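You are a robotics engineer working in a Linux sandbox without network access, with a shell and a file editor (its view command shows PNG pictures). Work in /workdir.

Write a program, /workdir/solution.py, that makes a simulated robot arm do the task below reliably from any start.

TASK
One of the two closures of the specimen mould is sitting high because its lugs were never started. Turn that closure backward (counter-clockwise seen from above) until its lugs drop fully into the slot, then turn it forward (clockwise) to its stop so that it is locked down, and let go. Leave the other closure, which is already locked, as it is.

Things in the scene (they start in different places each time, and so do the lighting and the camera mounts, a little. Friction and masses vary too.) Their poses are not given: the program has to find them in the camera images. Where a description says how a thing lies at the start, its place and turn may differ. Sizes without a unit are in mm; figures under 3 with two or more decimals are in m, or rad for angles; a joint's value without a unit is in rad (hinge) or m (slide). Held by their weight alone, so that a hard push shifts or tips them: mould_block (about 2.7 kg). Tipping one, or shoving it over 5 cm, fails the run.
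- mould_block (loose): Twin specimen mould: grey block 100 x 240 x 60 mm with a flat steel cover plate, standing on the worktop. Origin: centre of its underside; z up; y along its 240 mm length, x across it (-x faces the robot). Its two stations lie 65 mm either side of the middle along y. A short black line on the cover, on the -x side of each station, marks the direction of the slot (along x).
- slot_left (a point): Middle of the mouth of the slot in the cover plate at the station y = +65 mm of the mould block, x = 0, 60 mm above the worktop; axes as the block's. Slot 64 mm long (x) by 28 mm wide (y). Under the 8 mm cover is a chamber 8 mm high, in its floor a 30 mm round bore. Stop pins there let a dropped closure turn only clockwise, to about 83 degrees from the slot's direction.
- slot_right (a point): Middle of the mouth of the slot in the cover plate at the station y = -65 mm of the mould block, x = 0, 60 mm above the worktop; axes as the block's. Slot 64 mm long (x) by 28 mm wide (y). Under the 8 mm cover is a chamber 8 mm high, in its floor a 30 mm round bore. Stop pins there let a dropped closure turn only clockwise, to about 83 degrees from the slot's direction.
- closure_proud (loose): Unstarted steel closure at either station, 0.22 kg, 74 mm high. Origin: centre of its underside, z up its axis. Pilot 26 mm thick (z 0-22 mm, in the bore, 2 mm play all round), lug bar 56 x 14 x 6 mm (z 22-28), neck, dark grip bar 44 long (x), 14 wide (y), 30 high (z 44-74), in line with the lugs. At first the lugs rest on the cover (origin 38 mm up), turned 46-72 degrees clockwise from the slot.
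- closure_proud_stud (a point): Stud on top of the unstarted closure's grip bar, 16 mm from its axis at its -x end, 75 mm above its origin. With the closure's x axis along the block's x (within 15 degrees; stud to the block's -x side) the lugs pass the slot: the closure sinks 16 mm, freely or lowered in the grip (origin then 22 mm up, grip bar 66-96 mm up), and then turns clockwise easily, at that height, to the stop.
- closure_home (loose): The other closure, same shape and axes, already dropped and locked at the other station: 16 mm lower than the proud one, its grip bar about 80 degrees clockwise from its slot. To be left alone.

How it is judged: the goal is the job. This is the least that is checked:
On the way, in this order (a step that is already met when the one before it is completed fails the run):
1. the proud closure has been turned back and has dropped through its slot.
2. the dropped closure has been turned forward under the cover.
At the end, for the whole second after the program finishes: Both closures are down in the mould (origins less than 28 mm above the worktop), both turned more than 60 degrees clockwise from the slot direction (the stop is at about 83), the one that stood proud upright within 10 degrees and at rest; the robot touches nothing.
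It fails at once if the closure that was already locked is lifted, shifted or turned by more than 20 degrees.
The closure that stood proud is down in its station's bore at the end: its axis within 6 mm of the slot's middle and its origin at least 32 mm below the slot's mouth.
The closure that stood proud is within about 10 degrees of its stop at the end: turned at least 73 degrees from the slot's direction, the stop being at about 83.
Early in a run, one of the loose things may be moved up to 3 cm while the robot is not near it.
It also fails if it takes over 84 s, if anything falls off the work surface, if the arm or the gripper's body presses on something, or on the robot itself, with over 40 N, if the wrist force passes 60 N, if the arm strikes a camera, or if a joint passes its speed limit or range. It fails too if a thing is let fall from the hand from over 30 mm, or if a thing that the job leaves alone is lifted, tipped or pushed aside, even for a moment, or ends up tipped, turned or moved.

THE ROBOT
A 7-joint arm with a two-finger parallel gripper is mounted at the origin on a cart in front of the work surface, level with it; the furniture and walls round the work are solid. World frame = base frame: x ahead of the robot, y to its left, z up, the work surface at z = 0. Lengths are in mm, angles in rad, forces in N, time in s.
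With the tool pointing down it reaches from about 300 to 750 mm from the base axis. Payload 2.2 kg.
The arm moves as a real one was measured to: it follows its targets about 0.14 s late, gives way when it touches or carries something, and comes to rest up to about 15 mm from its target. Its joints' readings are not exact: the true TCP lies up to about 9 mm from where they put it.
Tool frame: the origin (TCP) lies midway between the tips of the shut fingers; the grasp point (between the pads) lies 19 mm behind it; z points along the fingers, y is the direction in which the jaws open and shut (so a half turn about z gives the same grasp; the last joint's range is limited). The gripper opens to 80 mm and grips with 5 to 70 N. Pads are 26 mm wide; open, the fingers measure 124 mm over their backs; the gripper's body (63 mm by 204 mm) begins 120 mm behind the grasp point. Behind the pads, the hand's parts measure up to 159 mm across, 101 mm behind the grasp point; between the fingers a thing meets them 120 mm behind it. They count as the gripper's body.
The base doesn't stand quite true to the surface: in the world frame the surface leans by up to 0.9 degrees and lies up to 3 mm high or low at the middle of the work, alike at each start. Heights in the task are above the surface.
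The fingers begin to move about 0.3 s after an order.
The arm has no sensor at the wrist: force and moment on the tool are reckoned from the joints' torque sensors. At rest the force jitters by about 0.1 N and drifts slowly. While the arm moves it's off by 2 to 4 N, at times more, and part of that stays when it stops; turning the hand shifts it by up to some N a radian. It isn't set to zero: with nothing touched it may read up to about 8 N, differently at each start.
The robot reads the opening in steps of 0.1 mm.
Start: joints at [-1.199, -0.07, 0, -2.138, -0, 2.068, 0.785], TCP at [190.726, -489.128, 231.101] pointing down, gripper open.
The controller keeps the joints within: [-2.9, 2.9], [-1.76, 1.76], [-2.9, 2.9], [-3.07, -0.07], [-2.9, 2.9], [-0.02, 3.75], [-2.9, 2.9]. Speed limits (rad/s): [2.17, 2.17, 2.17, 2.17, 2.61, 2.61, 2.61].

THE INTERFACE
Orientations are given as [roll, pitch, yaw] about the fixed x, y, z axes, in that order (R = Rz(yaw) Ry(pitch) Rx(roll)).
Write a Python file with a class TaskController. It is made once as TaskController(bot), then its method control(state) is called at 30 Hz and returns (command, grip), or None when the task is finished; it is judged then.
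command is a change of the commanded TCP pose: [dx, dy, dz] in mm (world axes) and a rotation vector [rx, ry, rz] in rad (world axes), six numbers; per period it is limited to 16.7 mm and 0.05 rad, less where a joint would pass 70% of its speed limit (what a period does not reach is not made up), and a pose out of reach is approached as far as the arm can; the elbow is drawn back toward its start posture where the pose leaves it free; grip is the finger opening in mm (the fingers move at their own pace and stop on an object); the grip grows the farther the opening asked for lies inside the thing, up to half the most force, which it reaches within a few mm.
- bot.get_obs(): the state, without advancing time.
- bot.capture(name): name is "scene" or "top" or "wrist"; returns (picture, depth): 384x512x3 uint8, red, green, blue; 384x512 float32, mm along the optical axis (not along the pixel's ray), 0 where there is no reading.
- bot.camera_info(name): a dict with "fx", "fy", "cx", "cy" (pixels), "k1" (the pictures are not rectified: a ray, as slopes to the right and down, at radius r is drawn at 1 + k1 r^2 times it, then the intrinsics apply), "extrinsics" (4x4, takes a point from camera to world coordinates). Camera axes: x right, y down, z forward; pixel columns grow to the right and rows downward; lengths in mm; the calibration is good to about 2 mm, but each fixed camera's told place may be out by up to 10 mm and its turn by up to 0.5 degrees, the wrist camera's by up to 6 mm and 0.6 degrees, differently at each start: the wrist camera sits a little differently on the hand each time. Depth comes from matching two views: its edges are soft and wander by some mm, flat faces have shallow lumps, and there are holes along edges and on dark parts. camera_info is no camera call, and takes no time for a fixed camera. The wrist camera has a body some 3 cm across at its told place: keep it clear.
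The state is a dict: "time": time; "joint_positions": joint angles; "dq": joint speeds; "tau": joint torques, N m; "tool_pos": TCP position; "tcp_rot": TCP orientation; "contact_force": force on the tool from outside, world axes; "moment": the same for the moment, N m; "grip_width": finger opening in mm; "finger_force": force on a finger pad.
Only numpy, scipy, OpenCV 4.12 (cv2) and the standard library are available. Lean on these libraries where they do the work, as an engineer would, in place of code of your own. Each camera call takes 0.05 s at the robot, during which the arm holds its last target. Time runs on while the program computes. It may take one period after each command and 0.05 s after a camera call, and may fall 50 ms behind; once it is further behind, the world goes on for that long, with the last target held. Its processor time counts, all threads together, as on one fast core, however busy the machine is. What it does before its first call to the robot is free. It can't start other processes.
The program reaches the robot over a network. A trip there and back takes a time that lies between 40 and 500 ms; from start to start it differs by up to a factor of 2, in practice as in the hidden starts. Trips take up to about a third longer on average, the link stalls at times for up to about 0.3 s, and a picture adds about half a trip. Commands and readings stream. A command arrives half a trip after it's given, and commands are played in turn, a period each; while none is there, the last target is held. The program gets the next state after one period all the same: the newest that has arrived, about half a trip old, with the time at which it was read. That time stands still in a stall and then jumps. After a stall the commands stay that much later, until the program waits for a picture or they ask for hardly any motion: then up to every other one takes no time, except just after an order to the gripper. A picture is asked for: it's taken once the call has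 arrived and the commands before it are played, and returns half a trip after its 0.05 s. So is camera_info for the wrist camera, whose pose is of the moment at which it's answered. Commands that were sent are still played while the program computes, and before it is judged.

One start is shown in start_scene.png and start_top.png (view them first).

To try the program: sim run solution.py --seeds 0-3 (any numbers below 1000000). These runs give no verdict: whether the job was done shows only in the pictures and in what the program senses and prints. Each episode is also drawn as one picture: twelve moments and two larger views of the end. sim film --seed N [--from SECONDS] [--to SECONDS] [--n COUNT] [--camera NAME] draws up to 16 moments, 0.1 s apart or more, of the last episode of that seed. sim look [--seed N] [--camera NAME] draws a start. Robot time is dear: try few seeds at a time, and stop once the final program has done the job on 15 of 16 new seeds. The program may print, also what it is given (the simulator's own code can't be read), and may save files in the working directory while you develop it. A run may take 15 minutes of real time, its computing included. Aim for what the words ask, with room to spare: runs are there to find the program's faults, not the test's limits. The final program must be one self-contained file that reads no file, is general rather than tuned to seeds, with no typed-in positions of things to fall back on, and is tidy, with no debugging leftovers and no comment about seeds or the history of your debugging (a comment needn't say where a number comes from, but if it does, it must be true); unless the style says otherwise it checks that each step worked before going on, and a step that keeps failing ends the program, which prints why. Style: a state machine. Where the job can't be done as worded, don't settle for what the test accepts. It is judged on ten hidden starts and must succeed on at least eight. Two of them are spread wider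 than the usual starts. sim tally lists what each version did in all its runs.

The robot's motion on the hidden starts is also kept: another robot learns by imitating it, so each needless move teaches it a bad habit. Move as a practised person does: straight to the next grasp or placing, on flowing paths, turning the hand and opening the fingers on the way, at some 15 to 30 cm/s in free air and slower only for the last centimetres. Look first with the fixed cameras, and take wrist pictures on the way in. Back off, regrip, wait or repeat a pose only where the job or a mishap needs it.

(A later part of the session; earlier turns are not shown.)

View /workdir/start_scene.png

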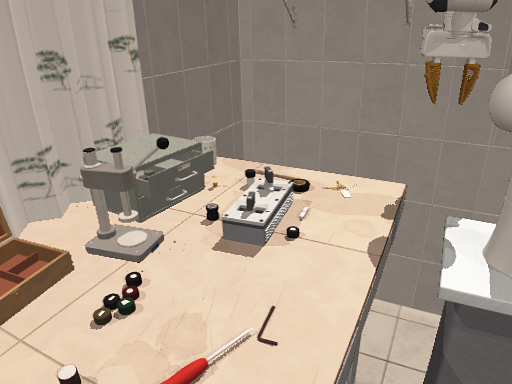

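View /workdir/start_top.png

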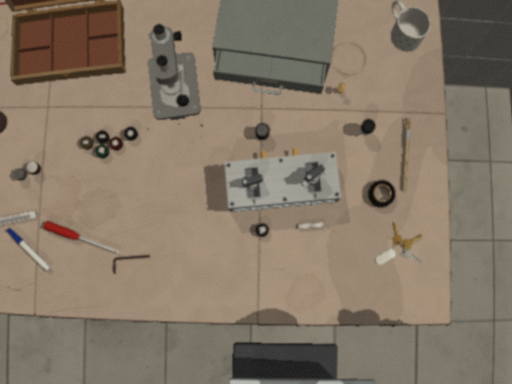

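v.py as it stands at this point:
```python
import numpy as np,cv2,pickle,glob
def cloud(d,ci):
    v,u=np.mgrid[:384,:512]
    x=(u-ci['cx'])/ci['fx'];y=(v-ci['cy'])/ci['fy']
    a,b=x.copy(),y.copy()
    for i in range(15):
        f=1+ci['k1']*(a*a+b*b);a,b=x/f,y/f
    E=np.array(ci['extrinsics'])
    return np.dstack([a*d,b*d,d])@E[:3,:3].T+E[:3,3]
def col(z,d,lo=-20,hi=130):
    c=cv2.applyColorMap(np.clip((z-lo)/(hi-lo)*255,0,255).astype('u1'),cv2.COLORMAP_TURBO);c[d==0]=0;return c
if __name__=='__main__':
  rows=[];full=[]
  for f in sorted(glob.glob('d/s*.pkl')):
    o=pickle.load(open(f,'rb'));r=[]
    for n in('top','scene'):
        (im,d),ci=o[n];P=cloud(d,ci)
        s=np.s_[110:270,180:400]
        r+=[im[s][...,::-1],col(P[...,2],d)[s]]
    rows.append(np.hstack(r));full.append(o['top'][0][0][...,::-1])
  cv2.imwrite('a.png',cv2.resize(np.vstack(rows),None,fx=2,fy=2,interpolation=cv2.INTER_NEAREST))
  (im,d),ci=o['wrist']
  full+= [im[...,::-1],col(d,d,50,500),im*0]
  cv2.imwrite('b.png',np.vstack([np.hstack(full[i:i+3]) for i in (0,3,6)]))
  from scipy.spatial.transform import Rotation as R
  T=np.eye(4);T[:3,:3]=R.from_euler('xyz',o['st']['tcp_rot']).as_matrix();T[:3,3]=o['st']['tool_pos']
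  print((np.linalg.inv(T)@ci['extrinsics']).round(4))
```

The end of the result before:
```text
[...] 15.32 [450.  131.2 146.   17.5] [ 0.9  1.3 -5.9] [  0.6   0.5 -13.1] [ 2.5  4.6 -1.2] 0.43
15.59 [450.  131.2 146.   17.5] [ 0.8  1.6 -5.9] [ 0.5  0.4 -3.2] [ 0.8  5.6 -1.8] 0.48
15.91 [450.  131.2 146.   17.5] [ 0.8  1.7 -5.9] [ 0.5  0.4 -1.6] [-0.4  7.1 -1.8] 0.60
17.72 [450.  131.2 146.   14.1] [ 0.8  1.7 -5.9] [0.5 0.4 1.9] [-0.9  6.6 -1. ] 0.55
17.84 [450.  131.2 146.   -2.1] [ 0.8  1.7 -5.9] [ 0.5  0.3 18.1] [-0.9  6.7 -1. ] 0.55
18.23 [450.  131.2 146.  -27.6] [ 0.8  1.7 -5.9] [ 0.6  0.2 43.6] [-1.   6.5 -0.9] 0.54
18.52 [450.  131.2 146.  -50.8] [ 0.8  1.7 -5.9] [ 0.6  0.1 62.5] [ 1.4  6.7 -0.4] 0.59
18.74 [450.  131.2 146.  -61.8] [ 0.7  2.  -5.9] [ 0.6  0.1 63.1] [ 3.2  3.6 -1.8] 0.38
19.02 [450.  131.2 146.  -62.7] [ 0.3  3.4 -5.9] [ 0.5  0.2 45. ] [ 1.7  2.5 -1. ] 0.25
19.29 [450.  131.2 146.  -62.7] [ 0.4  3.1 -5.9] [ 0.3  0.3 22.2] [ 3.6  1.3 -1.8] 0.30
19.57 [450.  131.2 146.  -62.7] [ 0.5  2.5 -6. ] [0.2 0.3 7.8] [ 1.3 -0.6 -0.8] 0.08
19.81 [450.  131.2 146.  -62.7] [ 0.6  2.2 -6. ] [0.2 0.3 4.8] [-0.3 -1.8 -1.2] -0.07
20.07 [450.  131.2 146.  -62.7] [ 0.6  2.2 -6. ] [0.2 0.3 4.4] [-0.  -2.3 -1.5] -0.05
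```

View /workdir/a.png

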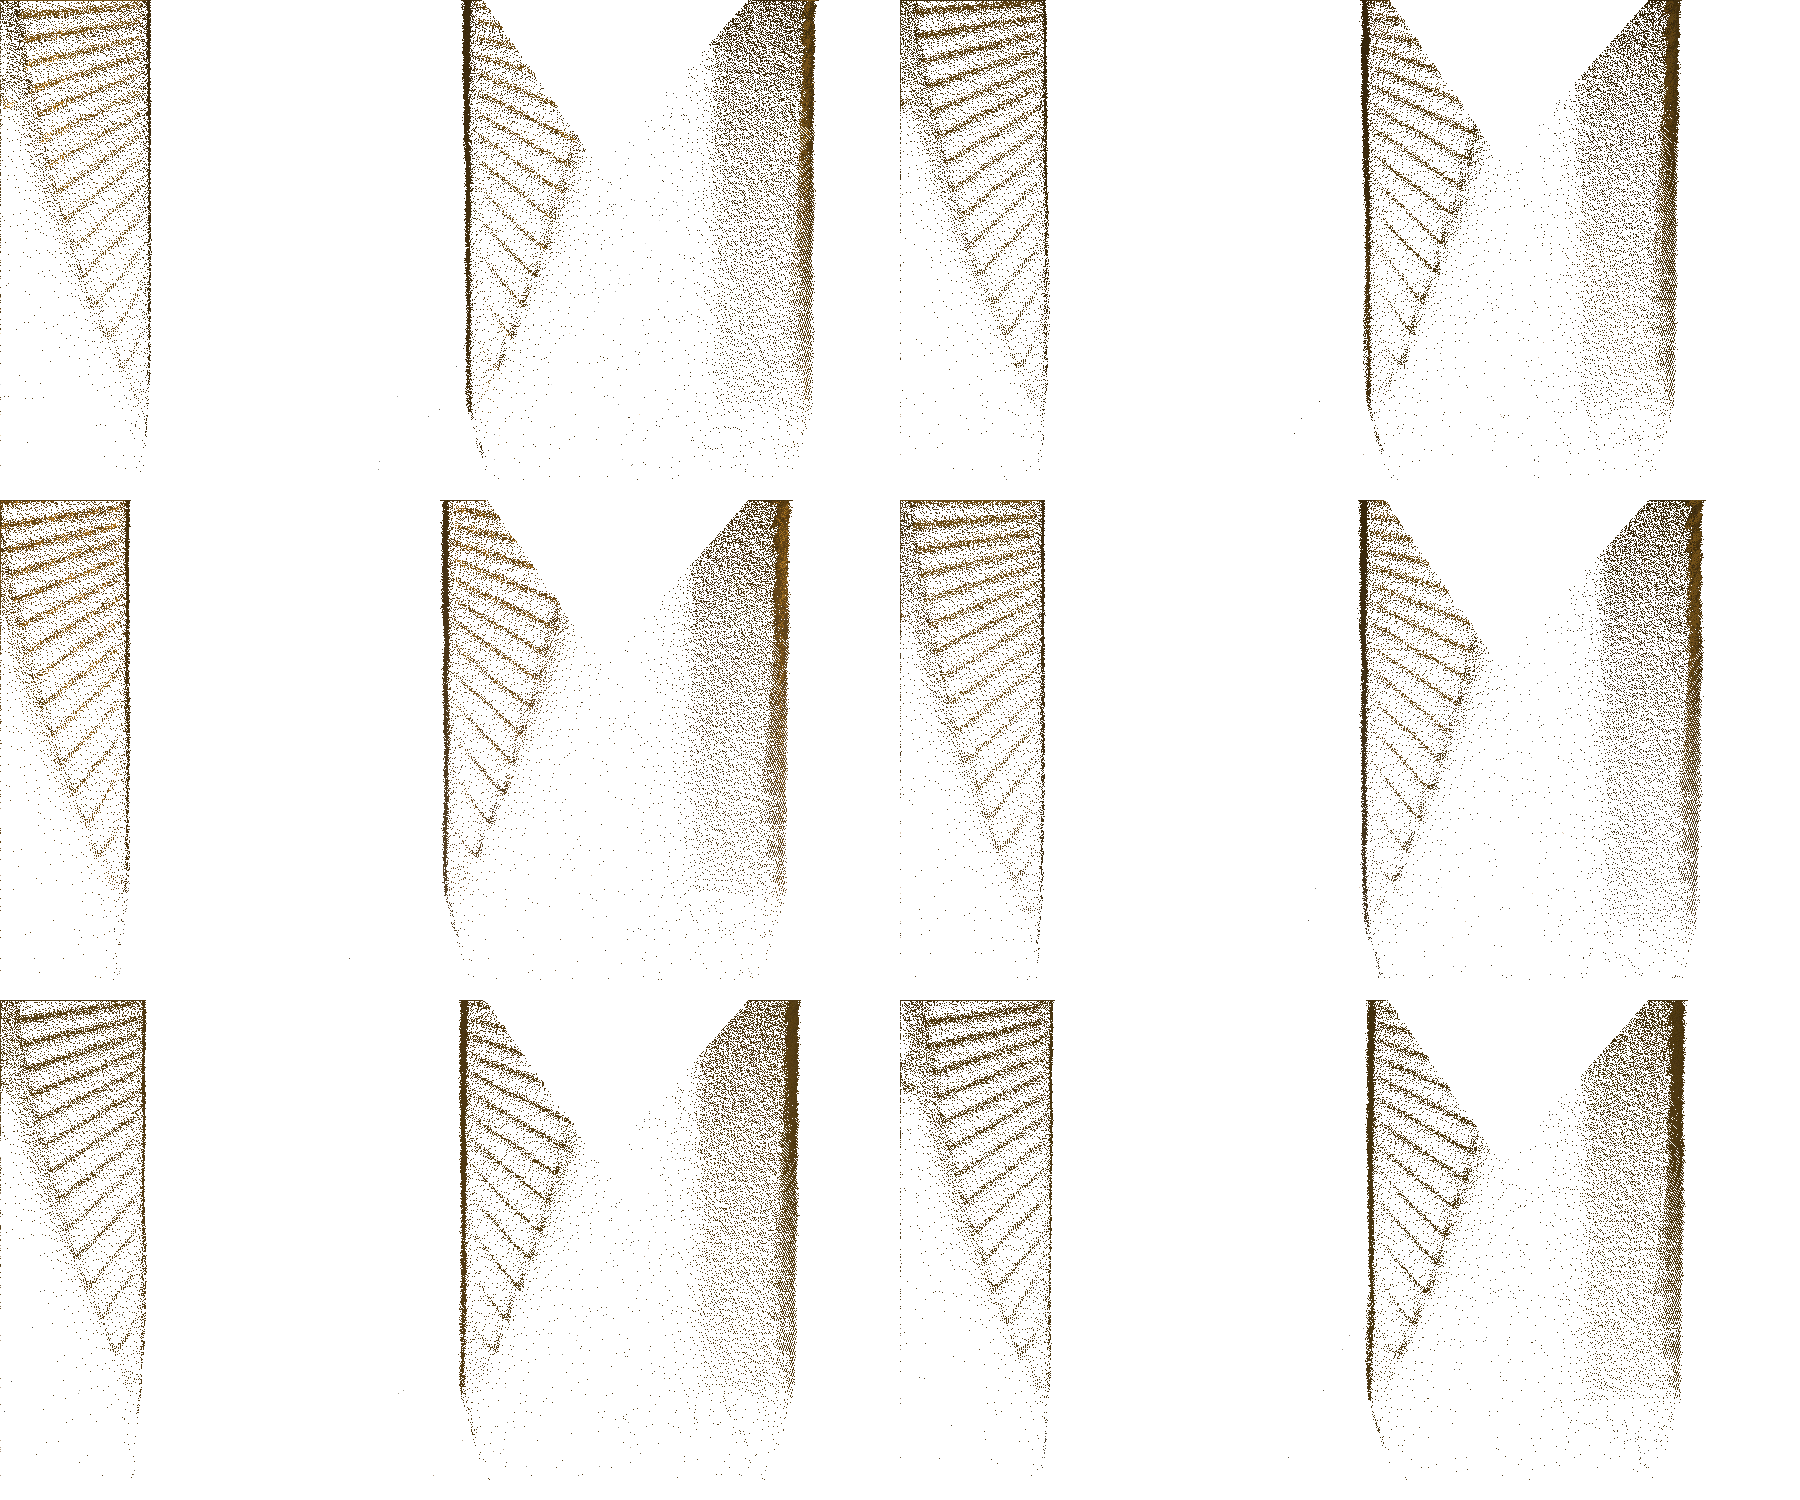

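```bash
cd /workdir; cat > v4.py <<'E'
from v import *
from scipy.spatial.transform import Rotation as R
np.set_printoptions(precision=1,suppress=True,linewidth=220)
L=[]
for f in sorted(glob.glob('d/s*.pkl')):
    o=pickle.load(open(f,'rb'));L.append((f,*o['wrist'],o['st']))
for f in sorted(glob.glob('d/e*.pkl')):
    o=pickle.load(open(f,'rb'));L+=[(f,*w) for w in o['w'][:2]]
for f,(im,d),ci,st in L:
    P=(cloud(d,ci)-st['tool_pos'])@R.from_euler('xyz',st['tcp_rot']).as_matrix()
    out=[]
    for z in(-20,-40,-60):
        p=P[(d>0)&(abs(P[...,2]-z)<10)]
        l,r=p[p[:,1]<0],p[p[:,1]>0]
        xf=np.percentile(l[:,0],70)
        yl=np.median(l[(l[:,0]<xf-4)&(l[:,0]>xf-20),1]);ri=r[(r[:,0]<xf-4)&(r[:,0]>xf-20)];yr=np.median(ri[:,1])
        xb=np.percentile(r[(abs(r[:,1]-yr)<1)&(r[:,0]<xf-4),0],2)
        fl=l[abs(l[:,0]-xf)<1.5];fr=r[abs(r[:,0]-xf)<1.5]
        out.append(np.array([xf,xf-xb,(yl+yr)/2,yr-yl-st['grip_width'],np.percentile(fr[:,1],90)-np.percentile(fl[:,1],10)-st['grip_width']]))
    print(f,*out)
E
python3 v4.py
```

```text
d/s300464.pkl [17.1 23.5  2.3 -0.6 26.6] [17.2 23.7  2.2 -0.8 40.1] [17.5 24.3  2.1 -0.9 51.1]
d/s311522.pkl [ 7.8 23.9  1.8  0.2 26. ] [ 7.9 23.4  1.8 -0.1 40.5] [ 8.3 24.1  1.6 -0.2 52.1]
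d/s321901.pkl [ 9.7 22.5 -3.4 -0.9 23.1] [10.1 23.1 -3.2 -1.  38. ] [10.5 23.3 -3.4 -0.8 50. ]
d/s324936.pkl [13.  22.1  0.9  0.  29.6] [13.3 23.2  0.9 -0.3 43.3] [13.7 23.3  0.9 -0.2 53.2]
d/s326335.pkl [12.6 23.3  0.7 -0.6 22.5] [12.8 23.1  1.  -0.6 38.4] [13.2 23.7  0.9 -0.5 50.4]
d/s327036.pkl [ 8.8 22.6  2.6 -0.1 23.6] [ 9.  22.4  2.7 -0.2 38.8] [ 9.4 23.   2.7 -0.5 50.5]
d/e311522.pkl [ 8.  24.1  1.7  0.1 25.9] [ 8.  23.7  1.7 -0.2 40.2] [ 8.5 24.6  1.5 -0.1 52.6]
d/e311522.pkl [ 8.1 24.9 -9.6 22.6 26.7] [  8.4  24.4 -13.6  30.2  40.7] [  8.5  25.3 -15.8  34.3  52.3]
d/e321901.pkl [ 9.7 22.9 -3.4 -0.7 23.8] [10.2 23.  -3.3 -0.8 38.4] [10.6 23.1 -3.3 -0.7 49.7]
d/e321901.pkl [10.4 23.4 -3.4  0.  24.1] [10.4 23.  -3.3 -0.4 39.1] [10.7 23.8 -3.4 -0.3 49.9]
d/e327036.pkl [ 9.  22.4  2.6 -0.4 23.8] [ 9.3 22.9  2.8 -0.2 39.1] [ 9.6 23.3  2.7 -0.5 50.6]
d/e327036.pkl [ 9.4 23.  -6.7 17.6 24.1] [  9.5  22.9 -11.3  26.7  39.5] [  9.7  24.3 -15.2  35.7  50.8]
```

```bash
cd /workdir; cat > solution.py <<'E'
"""Start and lock the proud bayonet closure of a twin specimen mould.

State machine:
    survey -> approach -> inspect -> descend -> grasp -> turn_back -> lock -> release -> inspect
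`inspect` looks with the wrist camera and decides what is left to do, so it is the last
check as well as the way back in after a mishap.

Poses are [x, y, z, yaw] with the tool pointing down, in mm and rad. The tool's x axis is
laid along the grip bar. Clockwise seen from above is negative yaw.
"""
from collections import Counter, deque
from dataclasses import dataclass

import cv2
import numpy as np
from scipy import ndimage
from scipy.optimize import least_squares
from scipy.spatial.transform import Rotation

DEG = np.pi / 180
RATE = 30

# Mould and closures
COVER_SIZE = np.array([100.0, 240.0])
COVER_HEIGHT = 60.0
STATION_OFFSET = 65.0
BAR_SIZE = np.array([14.0, 44.0])
PROUD_TOP = 52.0                # top of the grip bar above the cover
SEATED_TOP = 36.0
DROP = PROUD_TOP - SEATED_TOP
STOP_ANGLE = 83 * DEG

# Robot
REACH = (250.0, 850.0)          # the mould is looked for within these radii
PAD_WIDTH = 26.0
LAST_JOINT_RANGE = 2.78         # leaves a margin to the controller's limit
FULL_OPENING = 80.0
CLEAR_OPENING = 44.0
GRIP_OPENING = 4.0

# Motion
TRAVEL_SPEED = 290.0
NEAR_SPEED = 150.0
TURN_SPEED = 75 * DEG
HOVER = 40.0                    # finger tips above the bar for a wrist picture
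GRIP_DEPTH = 22.0               # finger tips below the top of the bar
SEAT_PRESS = 3.0                # downward overtravel against joint friction
TURN_SLACK = 3 * DEG            # joint friction leaves the hand this far short of a turn
STOP_MOMENT = 0.2               # N m
FORCE_LIMIT = 25.0              # N
MAX_MISHAPS = 3                 # of one step


class Abort(Exception):
    """The job cannot go on."""


# ---------------------------------------------------------------- geometry

def rot2(angle):
    c, s = np.cos(angle), np.sin(angle)
    return np.array([[c, -s], [s, c]])


def nearest_half_turn(angle, reference):
    """The direction of the same line as `angle` that lies nearest to `reference`."""
    return reference + (angle - reference + np.pi / 2) % np.pi - np.pi / 2


def tool_frame(state):
    frame = np.eye(4)
    frame[:3, :3] = Rotation.from_euler("xyz", state["tcp_rot"]).as_matrix()
    frame[:3, 3] = state["tool_pos"]
    return frame


@dataclass
class Stroke:
    """A straight change of pose with smooth speed ramps. Overlapping strokes add up."""
    change: np.ndarray
    duration: float
    start: float = 0.0
    ramp: float = 0.5

    @classmethod
    def paced(cls, change, speed, start=0.0, ramp=0.5):
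        cruise = max(np.linalg.norm(change[:3]) / speed, abs(change[3]) / TURN_SPEED)
        return cls(np.asarray(change, float), cruise + ramp, start, ramp)

    @property
    def end(self):
        return self.start + self.duration

    def at(self, time):
        ramp = min(self.ramp, self.duration / 2)

        def run_up(t):
            rising = np.clip(t, 0, ramp)
            return (rising - ramp / np.pi * np.sin(np.pi * rising / ramp)) / 2 + max(t - ramp, 0)

        t = min(time - self.start, self.duration)
        cruise = self.duration - ramp
        return np.asarray(self.change) * (run_up(t) - run_up(t - cruise)) / cruise


# -------------------------------------------------------------- perception

@dataclass
class Closure:
    axis: np.ndarray            # x, y of the middle of the grip bar
    station: np.ndarray         # x, y of the middle of its slot
    side: int                   # +1 at the left station, -1 at the right
    cover_z: float
    height: float               # top of the bar above the cover
    slot_yaw: float
    turned: float               # clockwise from the slot

    @property
    def proud(self):
        return self.height > SEATED_TOP + DROP / 3

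    @property
    def top_z(self):
        return self.cover_z + self.height


def point_cloud(depth, lens, camera_pose):
    """One point per pixel, in the frame that `camera_pose` is given in; NaN in holes."""
    rows, cols = np.indices(depth.shape, dtype=np.float32)
    matrix = np.array([[lens["fx"], 0, lens["cx"]], [0, lens["fy"], lens["cy"]], [0, 0, 1]])
    slopes = cv2.undistortPoints(np.dstack([cols, rows]).reshape(-1, 1, 2), matrix,
                                 np.array([lens["k1"], 0, 0, 0])).reshape(*depth.shape, 2)
    depth = np.where(depth > 0, depth, np.nan).astype(np.float32)
    return cv2.transform(np.dstack([slopes * depth[..., None], depth]), np.asarray(camera_pose)[:3])


def fit_level(points, band):
    """The dominant near-level plane among the points, as (a, b, c) of z = a x + b y + c."""
    points = points[::max(1, len(points) // 4000)].astype(float)
    design = np.c_[points[:, :2], np.ones(len(points))]
    plane = np.array([0, 0, np.median(points[:, 2])])
    for width in (3 * band, 2 * band, band):
        near = np.abs(design @ plane - points[:, 2]) < width
        plane = np.linalg.lstsq(design[near], points[near, 2], rcond=None)[0]
    return plane


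def height_above(cloud, plane):
    return cloud[..., 2] - cloud[..., 0] * plane[0] - cloud[..., 1] * plane[1] - plane[2]


def distance_from(cloud, xy):
    return np.hypot(cloud[..., 0] - xy[0], cloud[..., 1] - xy[1])


def blobs(mask, min_area):
    """Connected parts of the mask, rid of specks and thin bridges, largest first."""
    kernel = np.ones((3, 3), np.uint8)
    solid = cv2.morphologyEx(mask.astype(np.uint8), cv2.MORPH_CLOSE, kernel)
    solid = cv2.morphologyEx(solid, cv2.MORPH_OPEN, kernel)
    _, labels, stats, _ = cv2.connectedComponentsWithStats(solid)
    areas = stats[1:, cv2.CC_STAT_AREA]
    return [(labels == i + 1) & mask for i in np.argsort(-areas) if areas[i] >= min_area]


def bounding_box(points):
    """Centre, (short, long) sides and direction of the long side, seen from above."""
    centre, (a, b), angle = cv2.minAreaRect(np.ascontiguousarray(points[:, :2], np.float32))
    return np.array(centre), np.sort([a, b]), (angle if a > b else angle + 90) * DEG


def fit_cover(cloud, cover, worktop, centre, yaw):
    """Refine the cover's centre and yaw on the part of its outline that borders the worktop."""
    closed = cv2.morphologyEx(cover.astype(np.uint8), cv2.MORPH_CLOSE, np.ones((3, 3), np.uint8))
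    outline = cover & ~ndimage.binary_erosion(closed, border_value=1)
    edge = cloud[outline & ndimage.maximum_filter(worktop, 13)][:, :2].astype(float)
    if len(edge) < 100:
        return None

    def misfit(p):
        local = (edge - p[:2]) @ rot2(p[2])
        return np.max(np.abs(local) - COVER_SIZE / 2, axis=1) - p[3]   # p[3]: edge blur

    fit = least_squares(misfit, [*centre, yaw, 0], loss="soft_l1", x_scale=[1, 1, 0.01, 1])
    return (fit.x[:2], fit.x[2]) if np.median(np.abs(fit.fun)) < 4 else None


def station_xy(centre, yaw, side):
    return centre + rot2(yaw) @ [0, side * STATION_OFFSET]


def find_bar(cloud, above_cover, near, radius):
    """Top face of the grip bar near a place: (middle, sides, direction, height), or None."""
    raised = (above_cover > SEATED_TOP / 2) & (above_cover < PROUD_TOP + 12)
    parts = blobs(raised & (distance_from(cloud, near) < radius), 25)
    if not parts:
        return None
    height = np.percentile(above_cover[parts[0]], 75)
    face = cloud[parts[0] & (above_cover > height - 8)]
    along = cv2.fitLine(face[:, :2].copy(), cv2.DIST_L2, 0, 0.01, 0.01).ravel()
    direction = np.arctan2(along[1], along[0])
    low, high = np.percentile(face[:, :2] @ rot2(direction), [2, 98], axis=0)
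    return rot2(direction) @ (low + high) / 2, (high - low)[::-1], direction, height


def clockwise_from(slot_yaw, bar_direction):
    return nearest_half_turn(slot_yaw - bar_direction, STOP_ANGLE / 2)


def survey_closures(cloud):
    """Both closures as a fixed camera sees them, the higher first, or None."""
    radius = distance_from(cloud, (0, 0))
    in_reach = (radius > REACH[0]) & (radius < REACH[1])
    height = height_above(cloud, fit_level(cloud[in_reach & (np.abs(cloud[..., 2]) < 35)], 6))
    for part in blobs(in_reach & (height > 0.7 * COVER_HEIGHT) & (height < 130), 800):
        centre, sides, direction = bounding_box(cloud[part])
        if np.any(np.abs(sides - COVER_SIZE) > 45):
            continue
        fit = fit_cover(cloud, part, height < COVER_HEIGHT / 3, centre,
                        nearest_half_turn(direction + np.pi / 2, 0))
        if fit is None:
            continue
        above_cover = height_above(cloud, fit_level(cloud[part], 4))
        closures = []
        for side in (1, -1):
            station = station_xy(*fit, side)
            bar = find_bar(cloud, above_cover, station, 38)
            if bar is not None:
                closures.append(Closure(station, station, side, COVER_HEIGHT, bar[3], fit[1],
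                                        clockwise_from(fit[1], bar[2])))
        if len(closures) == 2:
            return sorted(closures, key=lambda closure: -closure.height)
    return None


def mount_error(cloud):
    """Sideways shift of the wide-open fingers in a tool-frame cloud from where they must be."""
    points = cloud[np.abs(cloud[..., 2] + 25) < 15]
    if len(points) < 500:
        return None
    flank = np.percentile(points[points[:, 1] < 0, 0], 70)      # faces the camera
    pads = points[(points[:, 0] < flank - 4) & (points[:, 0] > flank - 20), 1]
    middle = (np.median(pads[pads < 0]) + np.median(pads[pads > 0])) / 2
    error = np.array([flank - PAD_WIDTH / 2, middle, 0])
    return error if np.linalg.norm(error) < 12 else None


def measure_closure(cloud, expected):
    """The closure as the wrist camera sees it from above, or None."""
    around = distance_from(cloud, expected.station) < 110
    level = cloud[around & (np.abs(cloud[..., 2] - expected.cover_z) < 22)]
    if len(level) < 2000:
        return None
    plane = fit_level(level, 2)
    above_cover = height_above(cloud, plane)
    bar = find_bar(cloud, above_cover, expected.station, 72)
    covers = blobs(np.abs(above_cover) < 8, 2000)
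    if bar is None or not covers:
        return None
    axis, sides, direction, height = bar
    fit = fit_cover(cloud, covers[0], above_cover < -COVER_HEIGHT * 0.7,
                    station_xy(axis, expected.slot_yaw, -expected.side), expected.slot_yaw)
    if fit is None:
        return None
    station = station_xy(*fit, expected.side)
    if np.linalg.norm(axis - station) > 12:
        return None
    if np.any(np.abs(sides - BAR_SIZE) > 6):                    # part of the bar is lost in holes
        axis = station
    return Closure(axis, station, expected.side, plane @ [*station, 1], height, fit[1],
                   clockwise_from(fit[1], direction))


# -------------------------------------------------------------- controller

class TaskController:
    """Each state is a generator that yields commands and returns the next state."""

    def __init__(self, bot):
        self.bot = bot
        self.state = None
        self.recent = deque(maxlen=5)   # latest distinct readings
        self.target = None              # commanded pose
        self.opening = FULL_OPENING
        self.wrist_lens = None
        self.wrist_mount = None
        self.mount_error = None
        self.closure = None
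        self.half_turn = 0.0            # 0 or pi: which way round the hand takes the bar
        self.grasp_pose = None
        self.free_force = None
        self.free_moment = None
        self.handled = False
        self.stop_felt = False
        self.mishaps = Counter()
        self.machine = self.run()

    def control(self, state):
        self.state = state
        if not self.recent or state["time"] > self.recent[-1]["time"]:
            self.recent.append(state)
        return next(self.machine, None)

    def run(self):
        self.target = np.array([*self.state["tool_pos"], self.state["tcp_rot"][2]])
        self.wrist_lens = self.bot.camera_info("wrist")
        self.wrist_mount = np.linalg.inv(tool_frame(self.state)) @ self.wrist_lens["extrinsics"]
        step = self.survey
        try:
            while step is not None:
                step = yield from step()
        except Abort as reason:
            print(f"Stopped: {reason}.")
            self.opening = max(self.opening, CLEAR_OPENING)
            yield from self.hold(1.0)

    def mishap(self, what):
        self.mishaps[what] += 1
        if self.mishaps[what] >= MAX_MISHAPS:
            raise Abort(f"{what} ({MAX_MISHAPS} times)")
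        print(f"Trying again: {what}.")

    # States

    def survey(self):
        """Find the mould and its proud closure with a fixed camera."""
        for camera in ("top", "scene"):
            lens = self.bot.camera_info(camera)
            depth = self.bot.capture(camera)[1]
            closures = survey_closures(point_cloud(depth, lens, lens["extrinsics"]))
            if closures and closures[0].height - closures[1].height > DROP / 3:
                self.closure = closures[0]
                self.closure.height = PROUD_TOP
                return self.approach
        self.mishap("no mould with one proud closure is in sight")
        yield from self.hold(0.2)
        return self.survey

    def approach(self):
        """Travel to above the closure, the hand that way round which leaves room to lock it."""
        closure = self.closure
        swing = np.arctan2(*closure.axis[::-1]) - np.arctan2(self.target[1], self.target[0])
        last_yaw = closure.slot_yaw - STOP_ANGLE - 10 * DEG
        last_joint = self.state["joint_positions"][6] + swing - (last_yaw - self.target[3])
        self.half_turn = np.pi if last_joint > LAST_JOINT_RANGE else 0.0
        yield from self.move(Stroke.paced(self.bar_pose(HOVER) - self.target, TRAVEL_SPEED, ramp=0.7))
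        return self.inspect

    def inspect(self):
        """Measure the closure with the wrist camera; finish if it is locked."""
        yield from self.hold(0.2)
        seen = self.look()
        if seen is None:
            self.mishap("the wrist camera cannot make out the closure")
            yield from self.move(Stroke.paced([0, 0, 25, 0], NEAR_SPEED))
            return self.inspect
        self.closure = seen
        if not self.handled:
            if not seen.proud:
                raise Abort("the closure that looked proud from afar is already down")
            return self.descend
        allowance = (7 if self.stop_felt else 3) * DEG
        if not seen.proud and seen.turned > STOP_ANGLE - allowance:
            print(f"Locked: bar {seen.height:.1f} mm above the cover, "
                  f"{seen.turned / DEG:.1f} degrees from the slot.")
            return None
        self.mishap("the closure is still high" if seen.proud else "the closure is short of its stop")
        return self.descend

    def descend(self):
        """Line up with the bar on the way down and put the fingers astride it."""
        self.opening = CLEAR_OPENING
        self.free_force = self.mean("contact_force")
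        goal = self.bar_pose(-GRIP_DEPTH)
        change = goal - self.target
        line_up = Stroke.paced(change * [1, 1, 0, 1], NEAR_SPEED, ramp=0.4)
        sink = Stroke(change * [0, 0, 1, 0], 1.0, start=max(0.0, line_up.end - 0.55))
        clear = yield from self.move(line_up, sink, guarded=True)
        if clear:
            yield from self.wait(lambda: self.pose()[2] < goal[2] + 5, 1.2)
        error = self.pose() - goal
        along, across = error[:2] @ rot2(goal[3])
        if clear and abs(along) < 9 and abs(across) < 10 and abs(error[2]) < 8:
            return self.grasp
        self.mishap("the fingers did not get astride the bar")
        return self.withdraw

    def grasp(self):
        """Close on the bar."""
        self.free_force = self.mean("contact_force")
        self.free_moment = self.mean("moment")[2]
        self.opening = GRIP_OPENING
        self.handled = True
        self.stop_felt = False
        held = yield from self.wait(self.holding, 2.5)
        if not held:
            self.mishap("the bar is not between the fingers")
            return self.release
        self.grasp_pose = self.pose()
        return self.turn_back if self.closure.proud else self.lock

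    def turn_back(self):
        """Turn counter-clockwise until the lugs lie along the slot, and lower them through it."""
        drop = self.closure.height - SEATED_TOP
        seated_z = self.grasp_pose[2] - drop
        turn = self.turn_to(0.0)
        depth = min(seated_z - self.target[2], -drop) - SEAT_PRESS
        lower = Stroke(np.array([0, 0, depth, 0]), 0.6, start=turn.end - 0.15)
        clear = yield from self.move(turn, lower, guarded=True)
        if clear:
            yield from self.wait(lambda: self.pose()[2] < seated_z + 1.5, 1.2)
        if clear and self.pose()[2] > seated_z + 1.5:
            clear = yield from self.move(Stroke(np.array([0, 0, -5, 0]), 0.4), guarded=True)
            yield from self.wait(lambda: self.pose()[2] < seated_z + 1.5, 1.0)
        if clear and self.holding() and self.pose()[2] < seated_z + 4:
            return self.lock
        self.mishap("the lugs did not drop through the slot")
        return self.release

    def lock(self):
        """Turn clockwise, easing into the stop until it is felt."""
        clear = yield from self.move(self.turn_to(STOP_ANGLE + TURN_SLACK), guarded=True)
        yield from self.hold(1.2)
        for _ in range(3):
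            yield from self.move(Stroke(np.array([0, 0, 0, -3 * DEG]), 0.3))
            yield from self.hold(0.9)
        return self.release

    def release(self):
        """Let go of the bar."""
        self.opening = CLEAR_OPENING
        opened = yield from self.wait(lambda: self.state["grip_width"] > BAR_SIZE[0] + 6, 3.0)
        if not opened:
            raise Abort("the fingers do not open")
        return self.withdraw

    def withdraw(self):
        """Lift the fingers clear of the bar."""
        rise = self.closure.cover_z + PROUD_TOP + HOVER - self.target[2]
        yield from self.move(Stroke.paced([0, 0, rise, 0], NEAR_SPEED, ramp=0.4))
        return self.inspect

    # Sensing

    def look(self):
        depth = self.bot.capture("wrist")[1]
        self.state = self.bot.get_obs()
        self.recent.clear()
        self.recent.append(self.state)
        cloud = point_cloud(depth, self.wrist_lens, self.wrist_mount)
        if self.mount_error is None:
            self.mount_error = mount_error(cloud)
        if self.mount_error is None:
            return None
        cloud = cv2.transform(cloud - self.mount_error, tool_frame(self.state)[:3])
        return measure_closure(cloud, self.closure)

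    def pose(self):
        yaw = nearest_half_turn(self.state["tcp_rot"][2], self.target[3])
        return np.array([*self.state["tool_pos"], yaw])

    def mean(self, reading):
        return np.mean([state[reading] for state in self.recent], axis=0)

    def holding(self):
        return abs(self.state["grip_width"] - BAR_SIZE[0]) < 4 and self.state["finger_force"] > 5

    # Motion

    def bar_pose(self, above):
        closure = self.closure
        return np.array([*closure.axis, closure.top_z + above,
                         closure.slot_yaw + self.half_turn - closure.turned])

    def turn_to(self, clockwise):
        """The stroke that turns the hand to this angle from the slot."""
        yaw = self.closure.slot_yaw + self.half_turn - clockwise
        return Stroke.paced([0, 0, 0, yaw - self.target[3]], NEAR_SPEED)

    def command(self, pose):
        change, self.target = pose - self.target, pose
        return [*change[:3], 0.0, 0.0, change[3]], self.opening

    def move(self, *strokes, guarded=False):
        """Play the strokes. A guarded move breaks off at a hard contact and returns False."""
        origin = self.target
        for tick in range(1, int(np.ceil(max(stroke.end for stroke in strokes) * RATE)) + 1):
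            if guarded and np.linalg.norm(self.mean("contact_force") - self.free_force) > FORCE_LIMIT:
                return False
            yield self.command(origin + sum(stroke.at(tick / RATE) for stroke in strokes))
        return True

    def wait(self, condition, timeout):
        """Keep the target until the condition is met; returns whether it was."""
        for _ in range(round(timeout * RATE)):
            if condition():
                return True
            yield self.command(self.target)
        return condition()

    def hold(self, duration):
        yield from self.wait(lambda: False, duration)
E
cat > t1.py <<'E'
from solution import *
import pickle,glob,time
np.set_printoptions(precision=1,suppress=True,linewidth=220)
def sh(c): return None if c is None else f"{c.axis} {c.station} s{c.side} z{c.cover_z:.1f} h{c.height:.1f} yaw{c.slot_yaw/DEG:.1f} t{c.turned/DEG:.1f}"
for f in sorted(glob.glob('d/[se]*.pkl')):
    o=pickle.load(open(f,'rb'))
    for n in('scene','top'):
        if n not in o: continue
        (im,d),ci=o[n];t=time.time();c=survey_closures(point_cloud(d,ci,ci['extrinsics']));print(f,n,c and [sh(x) for x in c],'%.3f'%(time.time()-t))
    e=None
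    for (im,d),ci,st in o.get('w',[]):
        t=time.time();T=tool_frame(st);P=point_cloud(d,ci,np.linalg.inv(T)@ci['extrinsics'])
        if e is None:e=mount_error(P)
        print('   ',e,sh(measure_closure(cv2.transform(P-e,T[:3]),c[0])),'%.3f'%(time.time()-t))
E
python3 t1.py
```

```text
d/e311522.pkl top ['[590.6  44.2] [590.6  44.2] s-1 z60.0 h46.9 yaw-13.8 t62.9', '[621.6 170.4] [621.6 170.4] s1 z60.0 h31.9 yaw-13.8 t78.1'] 0.037
    [-5.1  1.8  0. ] [586.   34.8] [585.7  36.1] s-1 z64.4 h52.3 yaw-14.3 t69.2 0.028
    [-5.1  1.8  0. ] [585.8  35.2] [585.2  36.6] s-1 z64.5 h52.2 yaw-14.7 t69.7 0.026
    [-5.1  1.8  0. ] [586.3  36.7] [585.3  36.5] s-1 z64.6 h52.1 yaw-14.9 t67.7 0.025
    [-5.1  1.8  0. ] [585.2  35.2] [584.9  36.1] s-1 z64.6 h52.3 yaw-14.4 t70.2 0.024
d/e321901.pkl top ['[448.5 133.7] [448.5 133.7] s-1 z60.0 h45.6 yaw14.6 t52.6', '[415.7 259.5] [415.7 259.5] s1 z60.0 h31.8 yaw14.6 t78.5'] 0.028
    [-3.  -3.4  0. ] [461.8 115.6] [460.3 116.6] s-1 z65.7 h52.0 yaw15.4 t60.2 0.026
    [-3.  -3.4  0. ] [461.5 116. ] [460.5 116.8] s-1 z66.0 h52.0 yaw15.6 t60.9 0.024
    [-3.  -3.4  0. ] [461. 118.] [461.  116.9] s-1 z66.0 h51.8 yaw15.4 t61.1 0.024
    [-3.  -3.4  0. ] [461.4 115.2] [460.2 116.5] s-1 z65.9 h52.1 yaw15.5 t60.7 0.025
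d/e327036.pkl top ['[566.5  41.1] [566.5  41.1] s-1 z60.0 h47.0 yaw-16.8 t53.6', '[604.  165.5] [604.  165.5] s1 z60.0 h31.5 yaw-16.8 t80.5'] 0.027
    [-3.9  2.7  0. ] [565.7  33.7] [565.9  35.6] s-1 z67.1 h52.1 yaw-16.8 t52.2 0.024
    [-3.9  2.7  0. ] [565.4  34.5] [565.5  36.1] s-1 z67.2 h52.2 yaw-16.7 t52.4 0.025
    [-3.9  2.7  0. ] [565.4  36. ] [562.9  38.1] s-1 z67.3 h52.0 yaw-17.7 t51.8 0.025
    [-3.9  2.7  0. ] [564.8  34.1] [565.1  35. ] s-1 z67.3 h52.2 yaw-16.8 t53.2 0.025
d/s300464.pkl scene None 0.018
d/s300464.pkl top ['[447.2 200.7] [447.2 200.7] s1 z60.0 h48.7 yaw-7.4 t65.2', '[430.4  71.8] [430.4  71.8] s-1 z60.0 h34.2 yaw-7.4 t83.4'] 0.031
d/s311522.pkl scene None 0.022
d/s311522.pkl top ['[590.6  44.2] [590.6  44.2] s-1 z60.0 h46.9 yaw-13.8 t62.9', '[621.6 170.4] [621.6 170.4] s1 z60.0 h31.9 yaw-13.8 t78.1'] 0.026
d/s321901.pkl scene ['[462.5 117.8] [462.5 117.8] s-1 z60.0 h45.5 yaw15.7 t67.7', '[427.3 242.9] [427.3 242.9] s1 z60.0 h35.3 yaw15.7 t80.9'] 0.028
d/s321901.pkl top ['[448.5 133.7] [448.5 133.7] s-1 z60.0 h45.6 yaw14.6 t52.6', '[415.7 259.5] [415.7 259.5] s1 z60.0 h31.8 yaw14.6 t78.5'] 0.028
d/s324936.pkl scene None 0.018
d/s324936.pkl top ['[514.1 -35.5] [514.1 -35.5] s-1 z60.0 h47.7 yaw-14.3 t63.8', '[546.2  90.5] [546.2  90.5] s1 z60.0 h33.0 yaw-14.3 t82.2'] 0.027
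d/s326335.pkl scene ['[556.7  43.9] [556.7  43.9] s-1 z60.0 h45.4 yaw4.4 t65.1', '[546.8 173.5] [546.8 173.5] s1 z60.0 h34.6 yaw4.4 t75.8'] 0.028
d/s326335.pkl top ['[549.8  34.4] [549.8  34.4] s-1 z60.0 h47.0 yaw2.1 t67.0', '[545.  164.3] [545.  164.3] s1 z60.0 h33.0 yaw2.1 t91.1'] 0.029
d/s327036.pkl scene None 0.021
d/s327036.pkl top ['[566.5  41.1] [566.5  41.1] s-1 z60.0 h47.0 yaw-16.8 t53.6', '[604.  165.5] [604.  165.5] s1 z60.0 h31.5 yaw-16.8 t80.5'] 0.028
```

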